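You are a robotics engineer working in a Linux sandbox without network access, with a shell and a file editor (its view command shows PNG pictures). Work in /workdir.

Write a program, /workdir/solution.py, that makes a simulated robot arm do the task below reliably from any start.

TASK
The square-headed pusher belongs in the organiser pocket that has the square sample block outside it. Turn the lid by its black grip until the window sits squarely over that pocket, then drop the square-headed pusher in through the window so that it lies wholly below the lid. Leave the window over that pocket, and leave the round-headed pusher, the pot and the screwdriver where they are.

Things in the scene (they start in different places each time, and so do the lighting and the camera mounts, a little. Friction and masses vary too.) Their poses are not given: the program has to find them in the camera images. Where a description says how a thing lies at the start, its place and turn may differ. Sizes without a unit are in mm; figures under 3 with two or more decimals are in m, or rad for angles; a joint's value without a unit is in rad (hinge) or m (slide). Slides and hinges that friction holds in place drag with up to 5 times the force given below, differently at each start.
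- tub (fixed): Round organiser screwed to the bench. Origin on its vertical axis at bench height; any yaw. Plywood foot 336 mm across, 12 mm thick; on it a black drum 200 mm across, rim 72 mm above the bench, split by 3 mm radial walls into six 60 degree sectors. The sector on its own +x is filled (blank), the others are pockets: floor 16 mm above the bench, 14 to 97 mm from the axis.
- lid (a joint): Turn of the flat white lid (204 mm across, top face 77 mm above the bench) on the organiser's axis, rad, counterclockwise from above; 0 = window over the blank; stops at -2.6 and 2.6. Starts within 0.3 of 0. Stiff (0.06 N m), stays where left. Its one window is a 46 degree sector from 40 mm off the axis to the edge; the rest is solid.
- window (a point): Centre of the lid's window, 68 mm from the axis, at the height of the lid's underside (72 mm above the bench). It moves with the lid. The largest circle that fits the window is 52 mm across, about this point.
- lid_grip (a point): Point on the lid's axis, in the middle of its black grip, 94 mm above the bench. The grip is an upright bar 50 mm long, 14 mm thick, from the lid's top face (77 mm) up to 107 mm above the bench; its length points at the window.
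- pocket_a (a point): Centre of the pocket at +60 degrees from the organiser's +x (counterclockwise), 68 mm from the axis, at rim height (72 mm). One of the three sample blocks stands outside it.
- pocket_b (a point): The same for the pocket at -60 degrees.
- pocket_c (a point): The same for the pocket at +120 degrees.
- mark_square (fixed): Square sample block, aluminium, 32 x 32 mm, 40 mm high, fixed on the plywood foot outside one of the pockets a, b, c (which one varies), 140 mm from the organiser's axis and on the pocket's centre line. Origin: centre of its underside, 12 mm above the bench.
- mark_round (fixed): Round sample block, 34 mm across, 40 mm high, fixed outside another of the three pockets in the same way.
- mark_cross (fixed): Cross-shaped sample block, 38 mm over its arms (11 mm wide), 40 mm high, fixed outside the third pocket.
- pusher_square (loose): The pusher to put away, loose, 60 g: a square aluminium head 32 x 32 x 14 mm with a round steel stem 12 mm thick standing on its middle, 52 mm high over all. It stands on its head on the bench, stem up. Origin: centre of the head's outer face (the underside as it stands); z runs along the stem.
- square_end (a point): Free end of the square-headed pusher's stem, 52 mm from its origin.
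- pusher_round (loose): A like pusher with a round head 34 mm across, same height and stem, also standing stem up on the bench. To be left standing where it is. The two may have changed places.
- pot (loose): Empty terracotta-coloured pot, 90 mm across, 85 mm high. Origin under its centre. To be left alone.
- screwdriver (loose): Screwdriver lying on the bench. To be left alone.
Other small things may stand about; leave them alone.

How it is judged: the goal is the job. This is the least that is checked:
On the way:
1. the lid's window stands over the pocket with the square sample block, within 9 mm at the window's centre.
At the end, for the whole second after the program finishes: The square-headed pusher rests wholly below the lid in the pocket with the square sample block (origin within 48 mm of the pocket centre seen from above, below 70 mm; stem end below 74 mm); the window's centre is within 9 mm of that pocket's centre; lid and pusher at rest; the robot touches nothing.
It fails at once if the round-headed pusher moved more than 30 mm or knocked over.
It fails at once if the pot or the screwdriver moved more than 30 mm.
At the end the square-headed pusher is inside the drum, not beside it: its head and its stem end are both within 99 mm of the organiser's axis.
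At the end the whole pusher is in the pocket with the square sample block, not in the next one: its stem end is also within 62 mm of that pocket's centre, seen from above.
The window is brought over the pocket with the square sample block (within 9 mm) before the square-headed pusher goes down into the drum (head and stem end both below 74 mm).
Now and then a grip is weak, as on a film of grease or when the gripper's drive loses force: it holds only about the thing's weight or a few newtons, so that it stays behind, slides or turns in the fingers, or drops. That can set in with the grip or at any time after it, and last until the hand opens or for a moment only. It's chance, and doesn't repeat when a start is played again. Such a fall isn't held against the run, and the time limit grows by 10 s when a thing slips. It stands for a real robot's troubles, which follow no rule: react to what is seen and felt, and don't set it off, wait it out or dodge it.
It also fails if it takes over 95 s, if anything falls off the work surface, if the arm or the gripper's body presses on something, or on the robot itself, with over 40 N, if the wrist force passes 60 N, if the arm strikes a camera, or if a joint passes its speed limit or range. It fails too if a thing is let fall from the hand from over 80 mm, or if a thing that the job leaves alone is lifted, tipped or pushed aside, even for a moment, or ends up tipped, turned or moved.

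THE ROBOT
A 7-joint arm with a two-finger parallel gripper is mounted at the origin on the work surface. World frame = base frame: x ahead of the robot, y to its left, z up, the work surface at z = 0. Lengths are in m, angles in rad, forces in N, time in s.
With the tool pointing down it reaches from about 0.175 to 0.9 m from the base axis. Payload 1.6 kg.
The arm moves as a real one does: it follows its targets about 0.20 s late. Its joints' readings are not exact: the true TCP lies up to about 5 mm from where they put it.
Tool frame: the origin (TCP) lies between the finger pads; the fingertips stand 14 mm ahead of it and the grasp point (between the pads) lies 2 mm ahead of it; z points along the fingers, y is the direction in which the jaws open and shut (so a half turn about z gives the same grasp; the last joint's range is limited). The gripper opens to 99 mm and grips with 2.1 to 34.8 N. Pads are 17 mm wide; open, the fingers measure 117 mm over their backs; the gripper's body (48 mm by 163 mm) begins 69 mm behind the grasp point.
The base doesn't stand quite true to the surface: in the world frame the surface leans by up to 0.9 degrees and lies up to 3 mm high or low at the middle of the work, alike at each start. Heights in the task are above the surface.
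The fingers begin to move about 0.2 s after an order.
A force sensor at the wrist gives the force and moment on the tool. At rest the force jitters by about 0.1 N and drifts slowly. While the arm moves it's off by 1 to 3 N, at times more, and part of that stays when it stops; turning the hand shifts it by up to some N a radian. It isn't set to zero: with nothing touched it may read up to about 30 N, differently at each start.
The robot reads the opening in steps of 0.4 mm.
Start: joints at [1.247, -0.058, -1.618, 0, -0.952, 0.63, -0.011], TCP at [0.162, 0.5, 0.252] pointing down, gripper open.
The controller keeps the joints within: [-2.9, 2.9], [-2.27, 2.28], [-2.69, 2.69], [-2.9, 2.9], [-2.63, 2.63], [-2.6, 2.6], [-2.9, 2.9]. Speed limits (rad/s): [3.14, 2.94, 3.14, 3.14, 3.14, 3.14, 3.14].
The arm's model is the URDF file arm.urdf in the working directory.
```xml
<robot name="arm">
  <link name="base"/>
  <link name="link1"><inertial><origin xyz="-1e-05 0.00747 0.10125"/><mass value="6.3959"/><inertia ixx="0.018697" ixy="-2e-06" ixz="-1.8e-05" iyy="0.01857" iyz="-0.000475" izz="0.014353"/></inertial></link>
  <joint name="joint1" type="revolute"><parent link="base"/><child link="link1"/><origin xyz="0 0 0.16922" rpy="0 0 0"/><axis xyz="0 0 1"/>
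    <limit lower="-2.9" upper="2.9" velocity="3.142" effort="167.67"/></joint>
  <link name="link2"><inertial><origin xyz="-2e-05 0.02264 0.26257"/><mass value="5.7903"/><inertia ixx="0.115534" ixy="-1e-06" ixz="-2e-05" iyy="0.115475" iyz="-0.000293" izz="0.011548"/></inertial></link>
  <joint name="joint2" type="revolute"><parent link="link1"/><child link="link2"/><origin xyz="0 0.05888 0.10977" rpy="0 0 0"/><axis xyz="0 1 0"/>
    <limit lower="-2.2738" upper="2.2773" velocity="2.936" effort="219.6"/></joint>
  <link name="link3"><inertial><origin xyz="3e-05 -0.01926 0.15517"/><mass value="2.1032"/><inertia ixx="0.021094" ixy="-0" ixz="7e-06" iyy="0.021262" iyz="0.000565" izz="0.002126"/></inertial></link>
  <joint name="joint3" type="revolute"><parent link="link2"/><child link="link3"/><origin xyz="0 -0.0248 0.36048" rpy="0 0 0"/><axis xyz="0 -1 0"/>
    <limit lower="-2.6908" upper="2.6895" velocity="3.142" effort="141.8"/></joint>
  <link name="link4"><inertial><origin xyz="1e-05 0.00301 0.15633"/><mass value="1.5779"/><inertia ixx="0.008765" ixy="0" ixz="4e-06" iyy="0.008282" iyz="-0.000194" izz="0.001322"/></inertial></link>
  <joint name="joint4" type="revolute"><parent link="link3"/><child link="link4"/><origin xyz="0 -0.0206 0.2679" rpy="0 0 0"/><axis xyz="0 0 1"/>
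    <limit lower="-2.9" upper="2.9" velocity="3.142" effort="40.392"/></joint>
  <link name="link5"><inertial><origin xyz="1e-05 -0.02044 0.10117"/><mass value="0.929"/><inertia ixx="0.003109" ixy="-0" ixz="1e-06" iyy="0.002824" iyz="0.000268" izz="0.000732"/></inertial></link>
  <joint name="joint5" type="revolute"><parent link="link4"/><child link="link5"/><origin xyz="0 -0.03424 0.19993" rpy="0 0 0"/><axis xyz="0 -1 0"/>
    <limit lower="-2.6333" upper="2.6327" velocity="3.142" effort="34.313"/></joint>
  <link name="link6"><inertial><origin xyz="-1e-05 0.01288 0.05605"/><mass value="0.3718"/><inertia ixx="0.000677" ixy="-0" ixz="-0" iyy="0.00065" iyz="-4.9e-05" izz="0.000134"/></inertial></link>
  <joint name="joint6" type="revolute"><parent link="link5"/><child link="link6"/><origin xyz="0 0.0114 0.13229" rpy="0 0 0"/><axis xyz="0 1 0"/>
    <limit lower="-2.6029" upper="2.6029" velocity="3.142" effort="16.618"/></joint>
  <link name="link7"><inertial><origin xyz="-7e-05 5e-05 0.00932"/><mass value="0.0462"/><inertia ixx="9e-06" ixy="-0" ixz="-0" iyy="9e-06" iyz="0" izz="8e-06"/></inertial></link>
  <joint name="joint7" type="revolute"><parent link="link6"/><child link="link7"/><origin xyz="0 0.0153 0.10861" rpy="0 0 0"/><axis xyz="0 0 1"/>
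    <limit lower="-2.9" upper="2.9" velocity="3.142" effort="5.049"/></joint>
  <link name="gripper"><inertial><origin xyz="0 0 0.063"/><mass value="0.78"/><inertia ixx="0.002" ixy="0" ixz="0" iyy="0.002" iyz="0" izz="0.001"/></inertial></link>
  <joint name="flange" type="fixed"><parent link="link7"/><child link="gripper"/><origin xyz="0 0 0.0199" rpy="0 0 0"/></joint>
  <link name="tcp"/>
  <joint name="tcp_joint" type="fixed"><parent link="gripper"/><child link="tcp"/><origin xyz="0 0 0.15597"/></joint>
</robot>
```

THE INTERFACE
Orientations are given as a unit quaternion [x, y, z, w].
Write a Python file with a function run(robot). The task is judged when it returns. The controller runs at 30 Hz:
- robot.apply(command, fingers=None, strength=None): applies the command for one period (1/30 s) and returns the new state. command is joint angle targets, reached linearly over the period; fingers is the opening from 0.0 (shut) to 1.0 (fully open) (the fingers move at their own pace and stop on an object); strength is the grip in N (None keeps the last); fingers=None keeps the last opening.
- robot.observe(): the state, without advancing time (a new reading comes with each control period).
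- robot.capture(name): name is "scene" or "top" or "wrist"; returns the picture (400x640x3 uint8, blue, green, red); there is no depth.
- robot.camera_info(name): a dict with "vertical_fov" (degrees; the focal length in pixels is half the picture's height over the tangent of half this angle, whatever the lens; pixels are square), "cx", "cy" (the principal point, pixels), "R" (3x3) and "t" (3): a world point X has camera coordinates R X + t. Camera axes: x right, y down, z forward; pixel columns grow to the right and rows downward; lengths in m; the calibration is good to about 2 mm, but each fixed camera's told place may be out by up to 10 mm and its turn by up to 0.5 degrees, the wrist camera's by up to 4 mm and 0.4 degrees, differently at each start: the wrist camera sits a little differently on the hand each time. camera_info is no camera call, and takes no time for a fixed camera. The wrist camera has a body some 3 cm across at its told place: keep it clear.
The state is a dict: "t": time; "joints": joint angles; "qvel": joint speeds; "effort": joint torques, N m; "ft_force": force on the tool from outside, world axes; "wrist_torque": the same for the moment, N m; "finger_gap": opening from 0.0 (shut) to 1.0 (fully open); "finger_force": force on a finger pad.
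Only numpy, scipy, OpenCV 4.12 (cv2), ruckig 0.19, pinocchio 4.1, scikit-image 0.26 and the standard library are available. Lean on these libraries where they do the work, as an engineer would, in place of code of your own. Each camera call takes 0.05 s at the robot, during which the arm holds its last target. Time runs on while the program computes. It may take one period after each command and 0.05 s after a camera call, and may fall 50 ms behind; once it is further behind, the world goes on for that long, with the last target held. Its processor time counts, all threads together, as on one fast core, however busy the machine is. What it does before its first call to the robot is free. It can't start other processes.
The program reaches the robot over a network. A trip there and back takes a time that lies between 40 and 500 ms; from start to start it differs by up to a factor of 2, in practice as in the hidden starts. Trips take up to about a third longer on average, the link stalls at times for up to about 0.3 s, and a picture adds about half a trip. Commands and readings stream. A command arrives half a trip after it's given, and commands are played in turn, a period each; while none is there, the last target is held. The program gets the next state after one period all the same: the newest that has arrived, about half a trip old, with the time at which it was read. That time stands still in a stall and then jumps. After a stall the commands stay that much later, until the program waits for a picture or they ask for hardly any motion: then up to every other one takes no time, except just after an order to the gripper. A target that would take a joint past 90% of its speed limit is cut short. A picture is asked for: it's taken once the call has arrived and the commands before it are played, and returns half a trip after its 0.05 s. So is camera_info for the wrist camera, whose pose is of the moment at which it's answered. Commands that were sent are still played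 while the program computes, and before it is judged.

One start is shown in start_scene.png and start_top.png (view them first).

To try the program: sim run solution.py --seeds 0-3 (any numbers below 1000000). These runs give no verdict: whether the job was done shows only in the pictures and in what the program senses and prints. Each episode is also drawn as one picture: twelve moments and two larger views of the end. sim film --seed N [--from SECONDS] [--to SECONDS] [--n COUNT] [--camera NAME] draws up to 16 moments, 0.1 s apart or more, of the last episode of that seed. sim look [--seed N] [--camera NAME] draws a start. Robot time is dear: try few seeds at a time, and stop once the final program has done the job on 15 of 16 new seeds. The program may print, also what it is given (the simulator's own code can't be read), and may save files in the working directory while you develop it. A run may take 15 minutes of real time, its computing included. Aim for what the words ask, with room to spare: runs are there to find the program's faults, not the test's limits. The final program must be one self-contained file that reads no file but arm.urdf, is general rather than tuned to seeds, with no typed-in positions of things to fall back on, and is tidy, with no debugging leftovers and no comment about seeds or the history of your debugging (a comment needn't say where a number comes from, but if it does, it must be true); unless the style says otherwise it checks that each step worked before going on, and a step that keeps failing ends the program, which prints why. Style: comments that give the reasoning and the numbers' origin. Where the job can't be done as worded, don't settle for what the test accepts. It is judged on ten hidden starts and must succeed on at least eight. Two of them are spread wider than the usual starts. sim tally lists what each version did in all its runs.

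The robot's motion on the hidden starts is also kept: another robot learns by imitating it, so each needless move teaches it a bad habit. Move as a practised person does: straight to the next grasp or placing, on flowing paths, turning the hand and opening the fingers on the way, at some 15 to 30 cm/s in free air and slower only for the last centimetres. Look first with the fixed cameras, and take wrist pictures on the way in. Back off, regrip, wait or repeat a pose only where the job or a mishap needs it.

View /workdir/start_scene.png

View /workdir/start_top.png

```bash
cd /workdir; ls -la; sim --help; sim run --help; sim look --help; sim film --help; nproc; python3 -V
```

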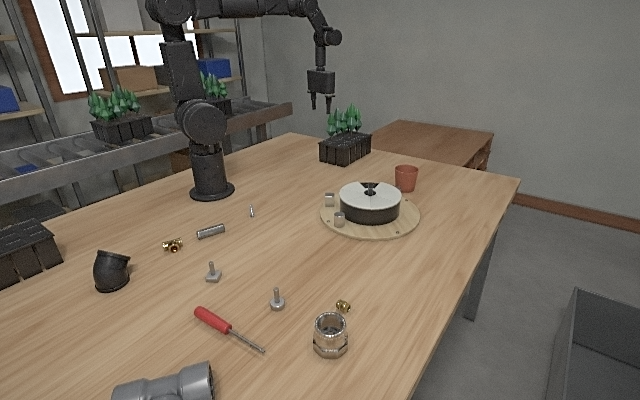

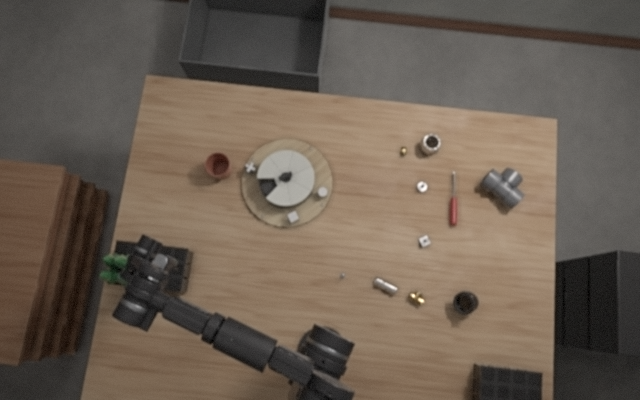

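```text
total 700
drwxr-xr-x  3 agent agent   4096 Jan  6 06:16 .
drwxr-xr-x 23 root  root    4096 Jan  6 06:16 ..
-rw-r--r--  1 agent agent   3472 Jan  1  1970 arm.urdf
drwxr-xr-x  2 agent agent   4096 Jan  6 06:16 pics
-rw-r--r--  1 agent agent 381536 Jan  1  1970 start_scene.png
-rw-r--r--  1 agent agent 315359 Jan  1  1970 start_top.png
usage: sim [-h] {run,look,film,tally} ...

positional arguments:
  {run,look,film,tally}

options:
  -h, --help            show this help message and exit
usage: sim run [-h] [--seeds SEEDS] [--film] program

positional arguments:
  program

options:
  -h, --help     show this help message and exit
  --seeds SEEDS
  --film
usage: sim look [-h] [--seed SEED] [--camera CAMERA]

options:
  -h, --help       show this help message and exit
  --seed SEED
  --camera CAMERA
usage: sim film [-h] [--seed SEED] [--from START] [--to STOP] [--n N]
                [--camera CAMERA]

options:
  -h, --help       show this help message and exit
  --seed SEED
  --from START
  --to STOP
  --n N
  --camera CAMERA
4
Python 3.13.15
```

```bash
cd /workdir; for s in 0 1 2 3 4 5; do sim look --seed $s --camera top; sim look --seed $s --camera scene; done; sim look --seed 0 --camera wrist; ls -la pics; sim tally; cat arm.urdf | head -5
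```

```text
picture: /workdir/pics/look_1.png
picture: /workdir/pics/look_2.png
picture: /workdir/pics/look_3.png
picture: /workdir/pics/look_4.png
picture: /workdir/pics/look_5.png
picture: /workdir/pics/look_6.png
picture: /workdir/pics/look_7.png
picture: /workdir/pics/look_8.png
picture: /workdir/pics/look_9.png
picture: /workdir/pics/look_10.png
picture: /workdir/pics/look_11.png
picture: /workdir/pics/look_12.png
picture: /workdir/pics/look_13.png
total 4508
drwxr-xr-x 2 agent agent   4096 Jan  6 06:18 .
drwxr-xr-x 3 agent agent   4096 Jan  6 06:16 ..
-rw-r--r-- 1 agent agent 313775 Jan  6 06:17 look_1.png
-rw-r--r-- 1 agent agent 392888 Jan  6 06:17 look_10.png
-rw-r--r-- 1 agent agent 319379 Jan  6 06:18 look_11.png
-rw-r--r-- 1 agent agent 394083 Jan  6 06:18 look_12.png
-rw-r--r-- 1 agent agent 342507 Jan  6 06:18 look_13.png
-rw-r--r-- 1 agent agent 388142 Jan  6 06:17 look_2.png
-rw-r--r-- 1 agent agent 312211 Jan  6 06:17 look_3.png
-rw-r--r-- 1 agent agent 393898 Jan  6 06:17 look_4.png
-rw-r--r-- 1 agent agent 318086 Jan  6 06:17 look_5.png
-rw-r--r-- 1 agent agent 396911 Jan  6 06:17 look_6.png
-rw-r--r-- 1 agent agent 317556 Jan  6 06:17 look_7.png
-rw-r--r-- 1 agent agent 386087 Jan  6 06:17 look_8.png
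-rw-r--r-- 1 agent agent 309545 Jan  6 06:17 look_9.png
no runs yet
<robot name="arm">
  <link name="base"/>
  <link name="link1"><inertial><origin xyz="-1e-05 0.00747 0.10125"/><mass value="6.3959"/><inertia ixx="0.018697" ixy="-2e-06" ixz="-1.8e-05" iyy="0.01857" iyz="-0.000475" izz="0.014353"/></inertial></link>
  <joint name="joint1" type="revolute"><parent link="base"/><child link="link1"/><origin xyz="0 0 0.16922" rpy="0 0 0"/><axis xyz="0 0 1"/>
    <limit lower="-2.9" upper="2.9" velocity="3.142" effort="167.67"/></joint>
```

```bash
cd /workdir; python3 -c "
import cv2,numpy as np
a=[cv2.imread(f'pics/look_{i}.png') for i in range(1,13)]
print(a[0].shape)
cv2.imwrite('/tmp/m.png',np.vstack([np.hstack(a[i:i+2]) for i in range(0,6,2)]))
cv2.imwrite('/tmp/m2.png',np.vstack([np.hstack(a[i:i+2]) for i in range(6,12,2)]))"
```

View /tmp/m.png

View /tmp/m2.png

View /workdir/pics/look_13.png

```text
(400, 640, 3)
```

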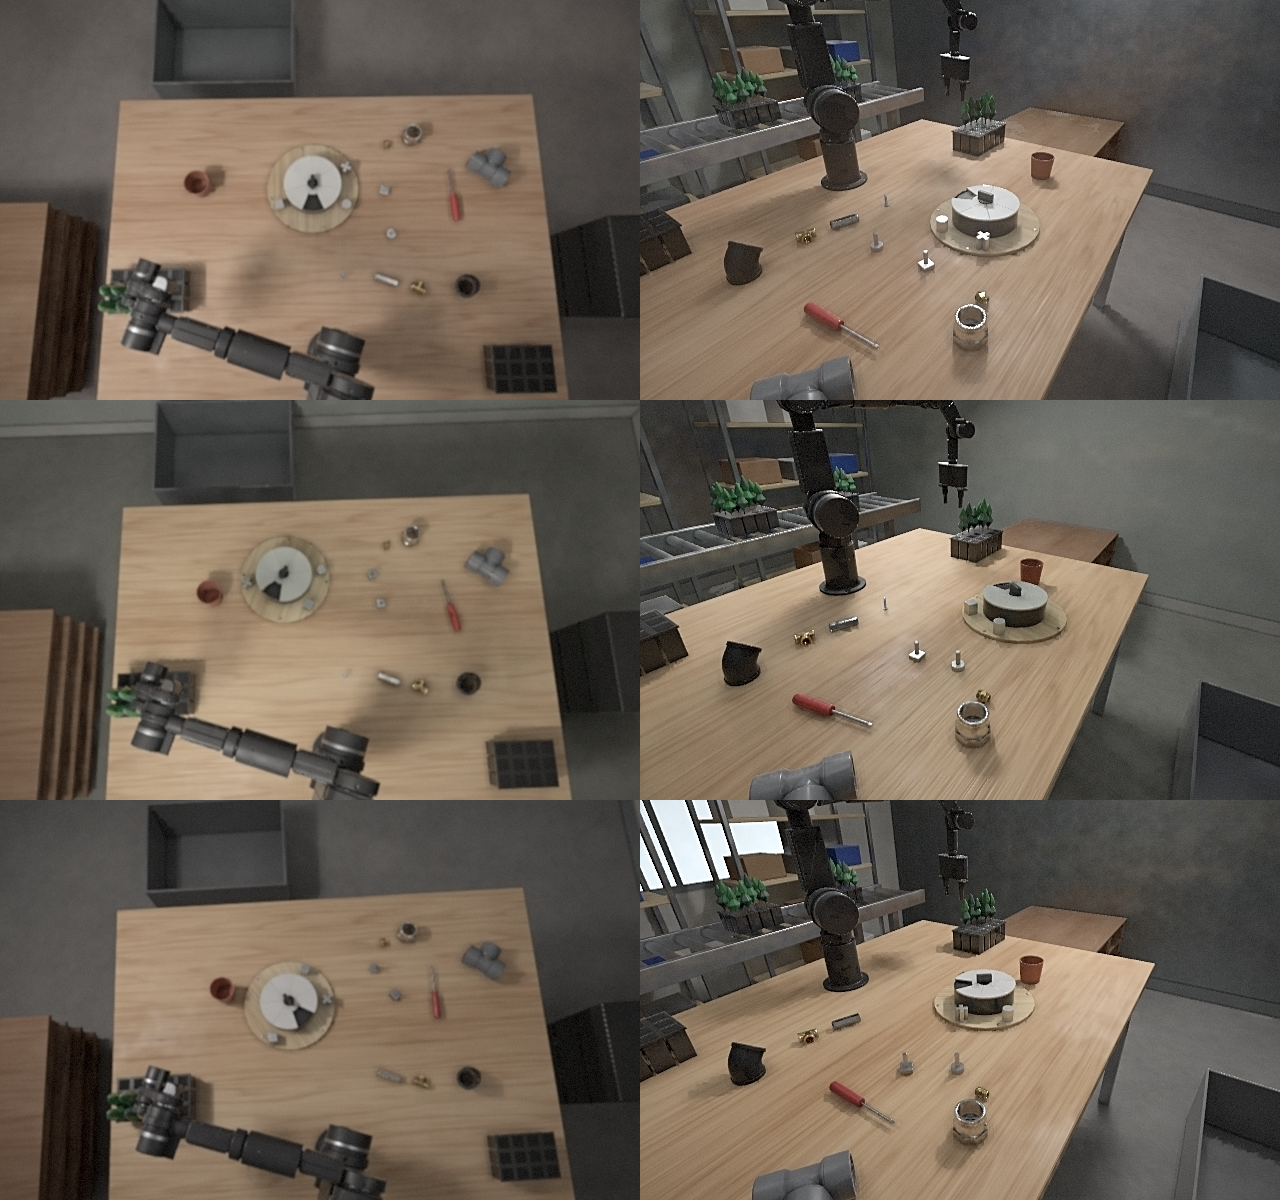

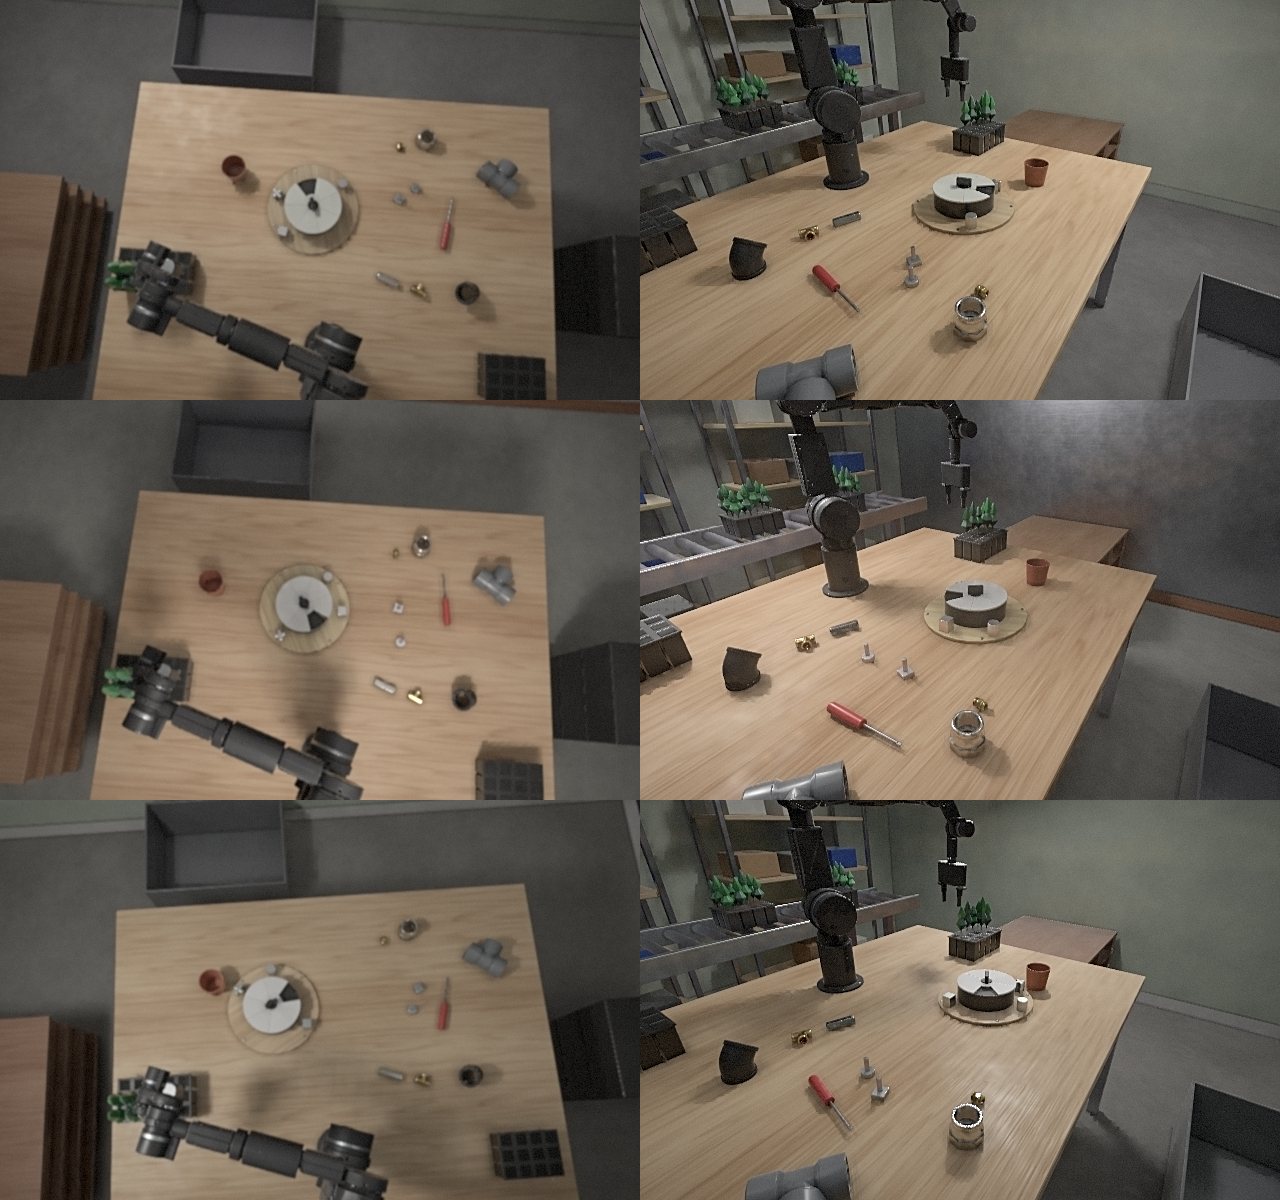

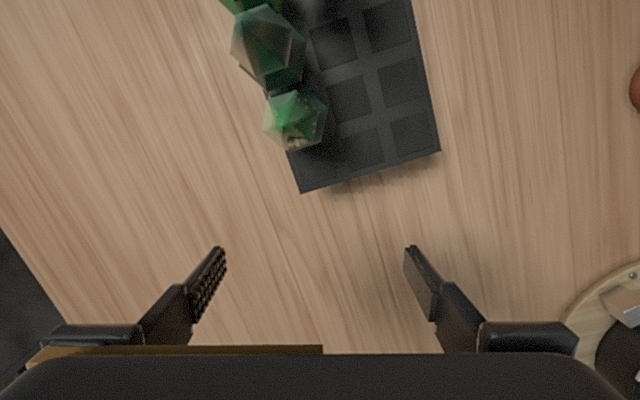

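```bash
cd /workdir; mkdir -p dev data; cat > dev/probe.py <<'E'
import numpy as np, cv2, pickle, time, os
def run(robot):
    s=robot.observe(); print(s)
    d={'state':s}
    for n in ('top','scene','wrist'):
        t=robot.observe()['t']
        d[n]=(robot.capture(n),robot.camera_info(n))
        print(n,d[n][1],t,robot.observe()['t'])
    k=len([f for f in os.listdir('/workdir/data') if f.startswith('p_')])
    pickle.dump(d,open('/workdir/data/p_%d.pkl'%int(abs(d['top'][1]['t'][0])*1e7),'wb'))
E
time sim run dev/probe.py --seeds 0-1; ls data
```

```text
seed 0: ran (2.4 s)
  peaks (forces smoothed over 0.04 s; joint_speed as a share of its limit): {'wrist_N': 0.03, 'joint_speed': 0.0}
  printed:
    {'t': 0.0, 'joints': array([ 1.24669524e+00, -5.72317628e-02, -1.61848412e+00,  5.93131606e-05,
           -9.51948988e-01,  6.29805955e-01, -1.12952666e-02]), 'qvel': array([-0.00340026, -0.00144664, -0.00293424, -0.00019892,  0.00147552,
            0.00489161,  0.00052987]), 'effort': array([ 8.90546593e-02, -1.88617583e+01,  2.11056926e+01, -5.29859671e-01,
            1.50068249e+00, -7.51579697e-03,  1.57657624e-02]), 'ft_force': array([ 2.86569645,  5.54411516, -9.28870479]), 'wrist_torque': array([ 0.23713705, -0.02481631,  0.05632906]), 'finger_force': 0.0, 'finger_gap': 0.9991525423728813}
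    top {'vertical_fov': 44.703299239884394, 'cx': 317.5008994727805, 'cy': 205.76130596560068, 'R': array([[-0.02188329, -0.9997478 ,  0.00504568],
           [-0.97531065,  0.02023852, -0.219908  ],
           [ 0.21975043, -0.00973342, -0.97550757]]), 't': array([0.0523924 , 0.51493916, 1.6805624 ])} 0.0 0.2083
    scene {'vertical_fov': 60.45539482473532, 'cx': 319.4564778713925, 'cy': 194.70864078108374, 'R': array([[ 0.82311481,  0.56787381,  0.00115824],
           [ 0.27450194, -0.39609459, -0.87621787],
           [-0.49712241,  0.72154585, -0.48191379]]), 't': array([-0.44143213, -0.04014484,  1.32246572])} 0.2083 0.5167
    wrist {'vertical_fov': 68.19209129105539, 'cx': 321.3321835934938, 'cy': 195.78589575712675, 'R': array([[ 9.51267539e-01, -3.08365657e-01, -8.30859144e-04],
           [-2.93860033e-01, -9.07329701e-01,  3.00664421e-01],
           [-9.34684451e-02, -2.85768148e-01, -9.53729634e-01]]), 't': array([-0.00455475,  0.46171252,  0.55156123])} 0.5167 1.0083
seed 1: ran (2.61 s)
  peaks (forces smoothed over 0.04 s; joint_speed as a share of its limit): {'wrist_N': 0.03, 'joint_speed': 0.0}
  printed:
    {'t': 0.0, 'joints': array([ 1.24669820e+00, -5.72290553e-02, -1.61848824e+00,  5.63724854e-05,
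           -9.51948154e-01,  6.29813770e-01, -1.13011060e-02]), 'qvel': array([-0.00289897, -0.00017352,  0.00360615,  0.00276673,  0.00190584,
            0.00228949,  0.00151201]), 'effort': array([ 9.13580114e-02, -1.88446192e+01,  2.11139320e+01, -5.09457458e-01,
            1.51594981e+00, -9.33171464e-04,  1.54974097e-02]), 'ft_force': array([ 0.83562458, -5.25952344, -2.39452087]), 'wrist_torque': array([ 0.00988188, -0.03530108,  0.06359723]), 'finger_force': 0.0, 'finger_gap': 0.9991525423728813}
    top {'vertical_fov': 44.703299239884394, 'cx': 317.5008994727805, 'cy': 205.76130596560068, 'R': array([[-0.03288537, -0.99944781, -0.00475619],
           [-0.9738166 ,  0.03311232, -0.22491067],
           [ 0.22494396, -0.00276461, -0.97436778]]), 't': array([0.0825827 , 0.50437631, 1.69979257])} 0.0 0.25
    scene {'vertical_fov': 60.45539482473532, 'cx': 319.4564778713925, 'cy': 194.70864078108374, 'R': array([[ 0.82781737,  0.56091787,  0.00946243],
           [ 0.25923265, -0.3675152 , -0.89315789],
           [-0.49751064,  0.74182459, -0.44964369]]), 't': array([-0.44827226, -0.03994113,  1.31672544])} 0.25 0.6167
    wrist {'vertical_fov': 68.19209129105539, 'cx': 321.3321835934938, 'cy': 195.78589575712675, 'R': array([[ 9.51267481e-01, -3.08365836e-01, -8.30940208e-04],
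           [-2.93860140e-01, -9.07329532e-01,  3.00664827e-01],
           [-9.34686973e-02, -2.85768492e-01, -9.53729506e-01]]), 't': array([-0.00455275,  0.46171275,  0.55156009])} 0.6167 1.2167
2 run
p_523924.pkl
p_825827.pkl

real	0m6.743s
user	0m0.032s
sys	0m0.028s
```

```bash
cd /workdir; cat > dev/k.py <<'E'
import pinocchio as pin, numpy as np, pickle, glob
np.set_printoptions(precision=5,suppress=True)
m=pin.buildModelFromUrdf('arm.urdf'); d=m.createData(); f=m.getFrameId('tcp')
for p in glob.glob('data/p_*'):
    D=pickle.load(open(p,'rb')); pin.framesForwardKinematics(m,d,D['state']['joints']); T=d.oMf[f].homogeneous
    print(T); c=D['wrist'][1]; C=np.eye(4); C[:3,:3]=c['R'];C[:3,3]=c['t']
    print(np.linalg.inv(C@T))
    for n in('top','scene'): c=D[n][1]; print(n,-c['R'].T@c['t'])
import cv2
cv2.imwrite('/tmp/a.png',cv2.resize(D['top'][0][80:320,170:520],None,fx=4,fy=4,interpolation=cv2.INTER_CUBIC))
cv2.imwrite('/tmp/b.png',cv2.resize(D['scene'][0][160:320,220:480],None,fx=5,fy=5,interpolation=cv2.INTER_CUBIC))
E
python3 dev/k.py
```

View /tmp/a.png

View /tmp/b.png

```text
[[-0.30772 -0.95148 -0.00051  0.16139]
 [-0.95148  0.30772 -0.00134  0.49914]
 [ 0.00143  0.00007 -1.       0.25184]
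 [ 0.       0.       0.       1.     ]]
[[ 0.00068  0.95416  0.2993  -0.0814 ]
 [-1.       0.00042  0.00093 -0.00531]
 [ 0.00076 -0.2993   0.95416 -0.13549]
 [ 0.       0.       0.       1.     ]]
top [0.11153 0.07054 1.77006]
scene [ 1.03653 -0.74001  0.56063]
[[-0.30773 -0.95147 -0.00051  0.16139]
 [-0.95147  0.30773 -0.00132  0.49914]
 [ 0.00141  0.00008 -1.       0.25185]
 [ 0.       0.       0.       1.     ]]
[[ 0.00067  0.95415  0.29932 -0.0814 ]
 [-1.       0.00041  0.00092 -0.00531]
 [ 0.00076 -0.29932  0.95415 -0.13549]
 [ 0.       0.       0.       1.     ]]
top [0.13407 0.05832 1.75238]
scene [ 1.0318  -0.71944  0.60265]
```

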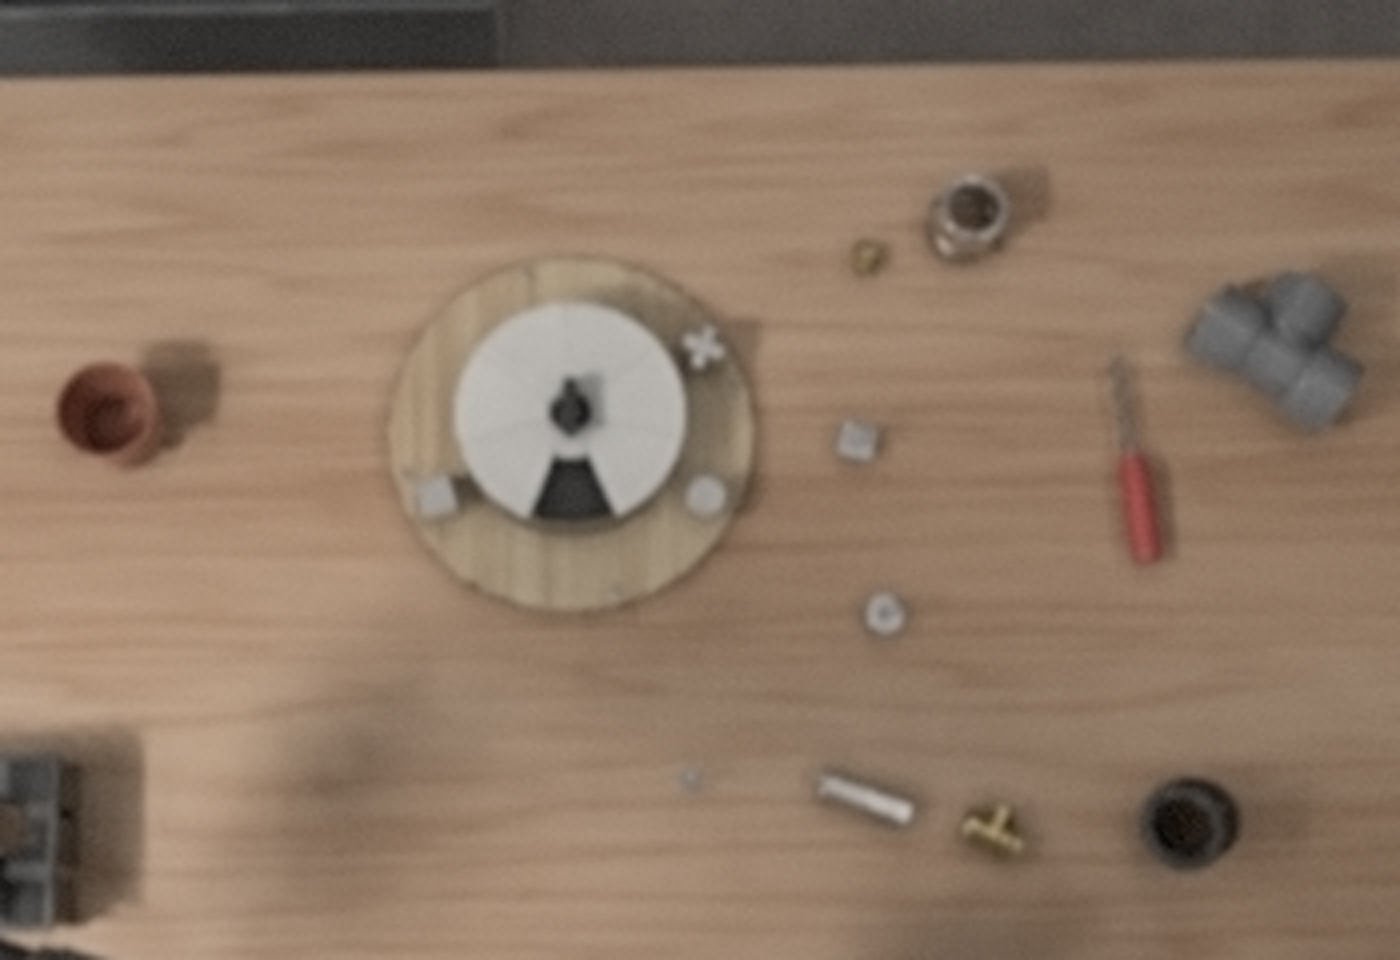

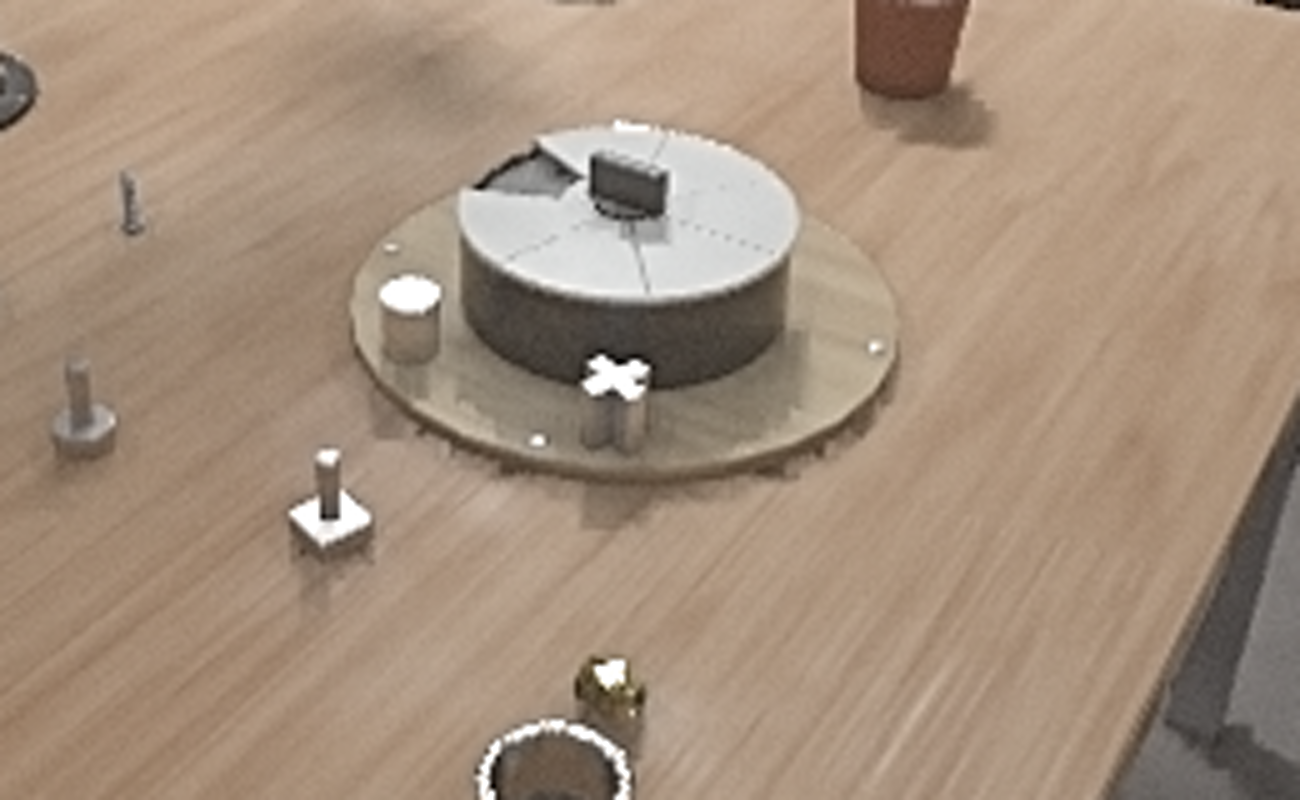

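```bash
cd /workdir; cat > dev/probe.py <<'E'
import numpy as np, pickle
def run(robot):
    d={n:(robot.capture(n),robot.camera_info(n)) for n in ('top','scene','wrist')}
    d['state']=robot.observe()
    pickle.dump(d,open('/workdir/data/p_%d.pkl'%int(abs(d['top'][1]['t'][0])*1e7),'wb'))
E
sim run dev/probe.py --seeds 2-13 | grep -v peaks
cat > dev/base.py <<'E'
import numpy as np, cv2, pinocchio as pin
DT=1/30
MODEL=pin.buildModelFromUrdf('/workdir/arm.urdf'); DATA=MODEL.createData(); TCP=MODEL.getFrameId('tcp')
def fk(q):
    pin.framesForwardKinematics(MODEL,DATA,np.asarray(q)); return DATA.oMf[TCP].homogeneous.copy()
def tool(p):
    c,s=np.cos(p[3]),np.sin(p[3]); T=np.eye(4); T[:3,:3]=[[c,s,0],[s,-c,0],[0,0,-1]]; T[:3,3]=p[:3]; return T
FREE=[0,1,2,3,4,6]
def ik(T,q):
    q=q.copy()
    for _ in range(20):
        C=fk(q); e=np.r_[T[:3,3]-C[:3,3],pin.log3(T[:3,:3]@C[:3,:3].T)]
        if np.abs(e).max()<1e-6: break
        J=pin.computeFrameJacobian(MODEL,DATA,q,TCP,pin.LOCAL_WORLD_ALIGNED)[:,FREE]
        q[FREE]+=np.linalg.solve(J.T@J+1e-6*np.eye(6),J.T@e)
    return q
class Cam:
    def __init__(s,img,info):
        s.img=img; s.f=200/np.tan(np.radians(info['vertical_fov'])/2); s.c=np.array([info['cx'],info['cy']]); s.R=np.array(info['R']); s.t=np.array(info['t'])
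    def project(s,X):
        Y=X@s.R.T+s.t; return Y[...,:2]/Y[...,2:]*s.f+s.c
    def sample(s,X,img=None):
        u=s.project(X).astype(np.float32); return cv2.remap(s.img if img is None else img,u,None,cv2.INTER_LINEAR)
def grid(x,y,z):
    X,Y=np.meshgrid(x,y,indexing='ij'); return np.stack([X,Y,np.full_like(X,z)],-1)
def find_lid(top):
    xs=np.arange(.15,.95,.003); ys=np.arange(-.6,.6,.003)
    im=top.sample(grid(xs,ys,.077)).astype(np.float32)
    w=im[...,0]-np.abs(im[...,2]-im[...,0])
    r=np.hypot(*np.mgrid[-42:43,-42:43])*.003
    a=(r<.1)&(r>.03); b=(r>.106)&(r<.125); k=a/a.sum()-b/b.sum()
    sc=cv2.filter2D(w,-1,k.astype(np.float32)); i,j=np.unravel_index(sc.argmax(),sc.shape)
    return np.array([xs[i],ys[j]]),sc.max()
E
cat > dev/t1.py <<'E'
import sys; sys.path.insert(0,'dev')
from base import *; import pickle,glob
out=[]
for p in sorted(glob.glob('data/p_*')):
    D=pickle.load(open(p,'rb')); c=Cam(*D['top']); print(p,find_lid(c))
    out.append(c.sample(grid(np.arange(.85,.2,-.002),np.arange(.4,-.5,-.002),.014)))
out+= [out[0]*0]*(16-len(out))
cv2.imwrite('/tmp/a.png',np.vstack([np.hstack(out[i:i+4]) for i in range(0,16,4)]))
E
python3 dev/t1.py
```

View /tmp/a.png

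```text
seed 2: ran (2.61 s, 0.08 s of it while the program computed)
seed 3: ran (2.22 s, 0.08 s of it while the program computed)
seed 4: ran (2.64 s, 0.12 s of it while the program computed)
seed 5: ran (2.83 s, 0.17 s of it while the program computed)
seed 6: ran (2.56 s, 0.11 s of it while the program computed)
seed 7: ran (2.09 s)
seed 8: ran (2.35 s)
seed 9: ran (2.07 s)
seed 10: ran (2.57 s)
seed 11: ran (2.29 s)
seed 12: ran (2.11 s)
seed 13: ran (2.48 s)
12 run
data/p_225796.pkl (array([0.552, 0.099]), np.float32(83.35184))
data/p_240598.pkl (array([0.45 , 0.189]), np.float32(74.81982))
data/p_271170.pkl (array([0.492, 0.078]), np.float32(75.6686))
data/p_301316.pkl (array([0.558, 0.099]), np.float32(64.456245))
data/p_301317.pkl (array([0.513, 0.114]), np.float32(67.44862))
data/p_440530.pkl (array([0.501, 0.219]), np.float32(75.1398))
data/p_523924.pkl (array([0.6 , 0.06]), np.float32(84.94255))
data/p_611478.pkl (array([0.546, 0.177]), np.float32(69.92469))
data/p_642151.pkl (array([0.594, 0.075]), np.float32(76.8366))
data/p_708294.pkl (array([0.558, 0.024]), np.float32(75.267456))
data/p_767002.pkl (array([0.543, 0.189]), np.float32(80.207436))
data/p_776523.pkl (array([0.549, 0.15 ]), np.float32(74.22376))
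data/p_825827.pkl (array([0.63 , 0.186]), np.float32(64.543594))
data/p_826896.pkl (array([0.519, 0.21 ]), np.float32(85.613075))
```

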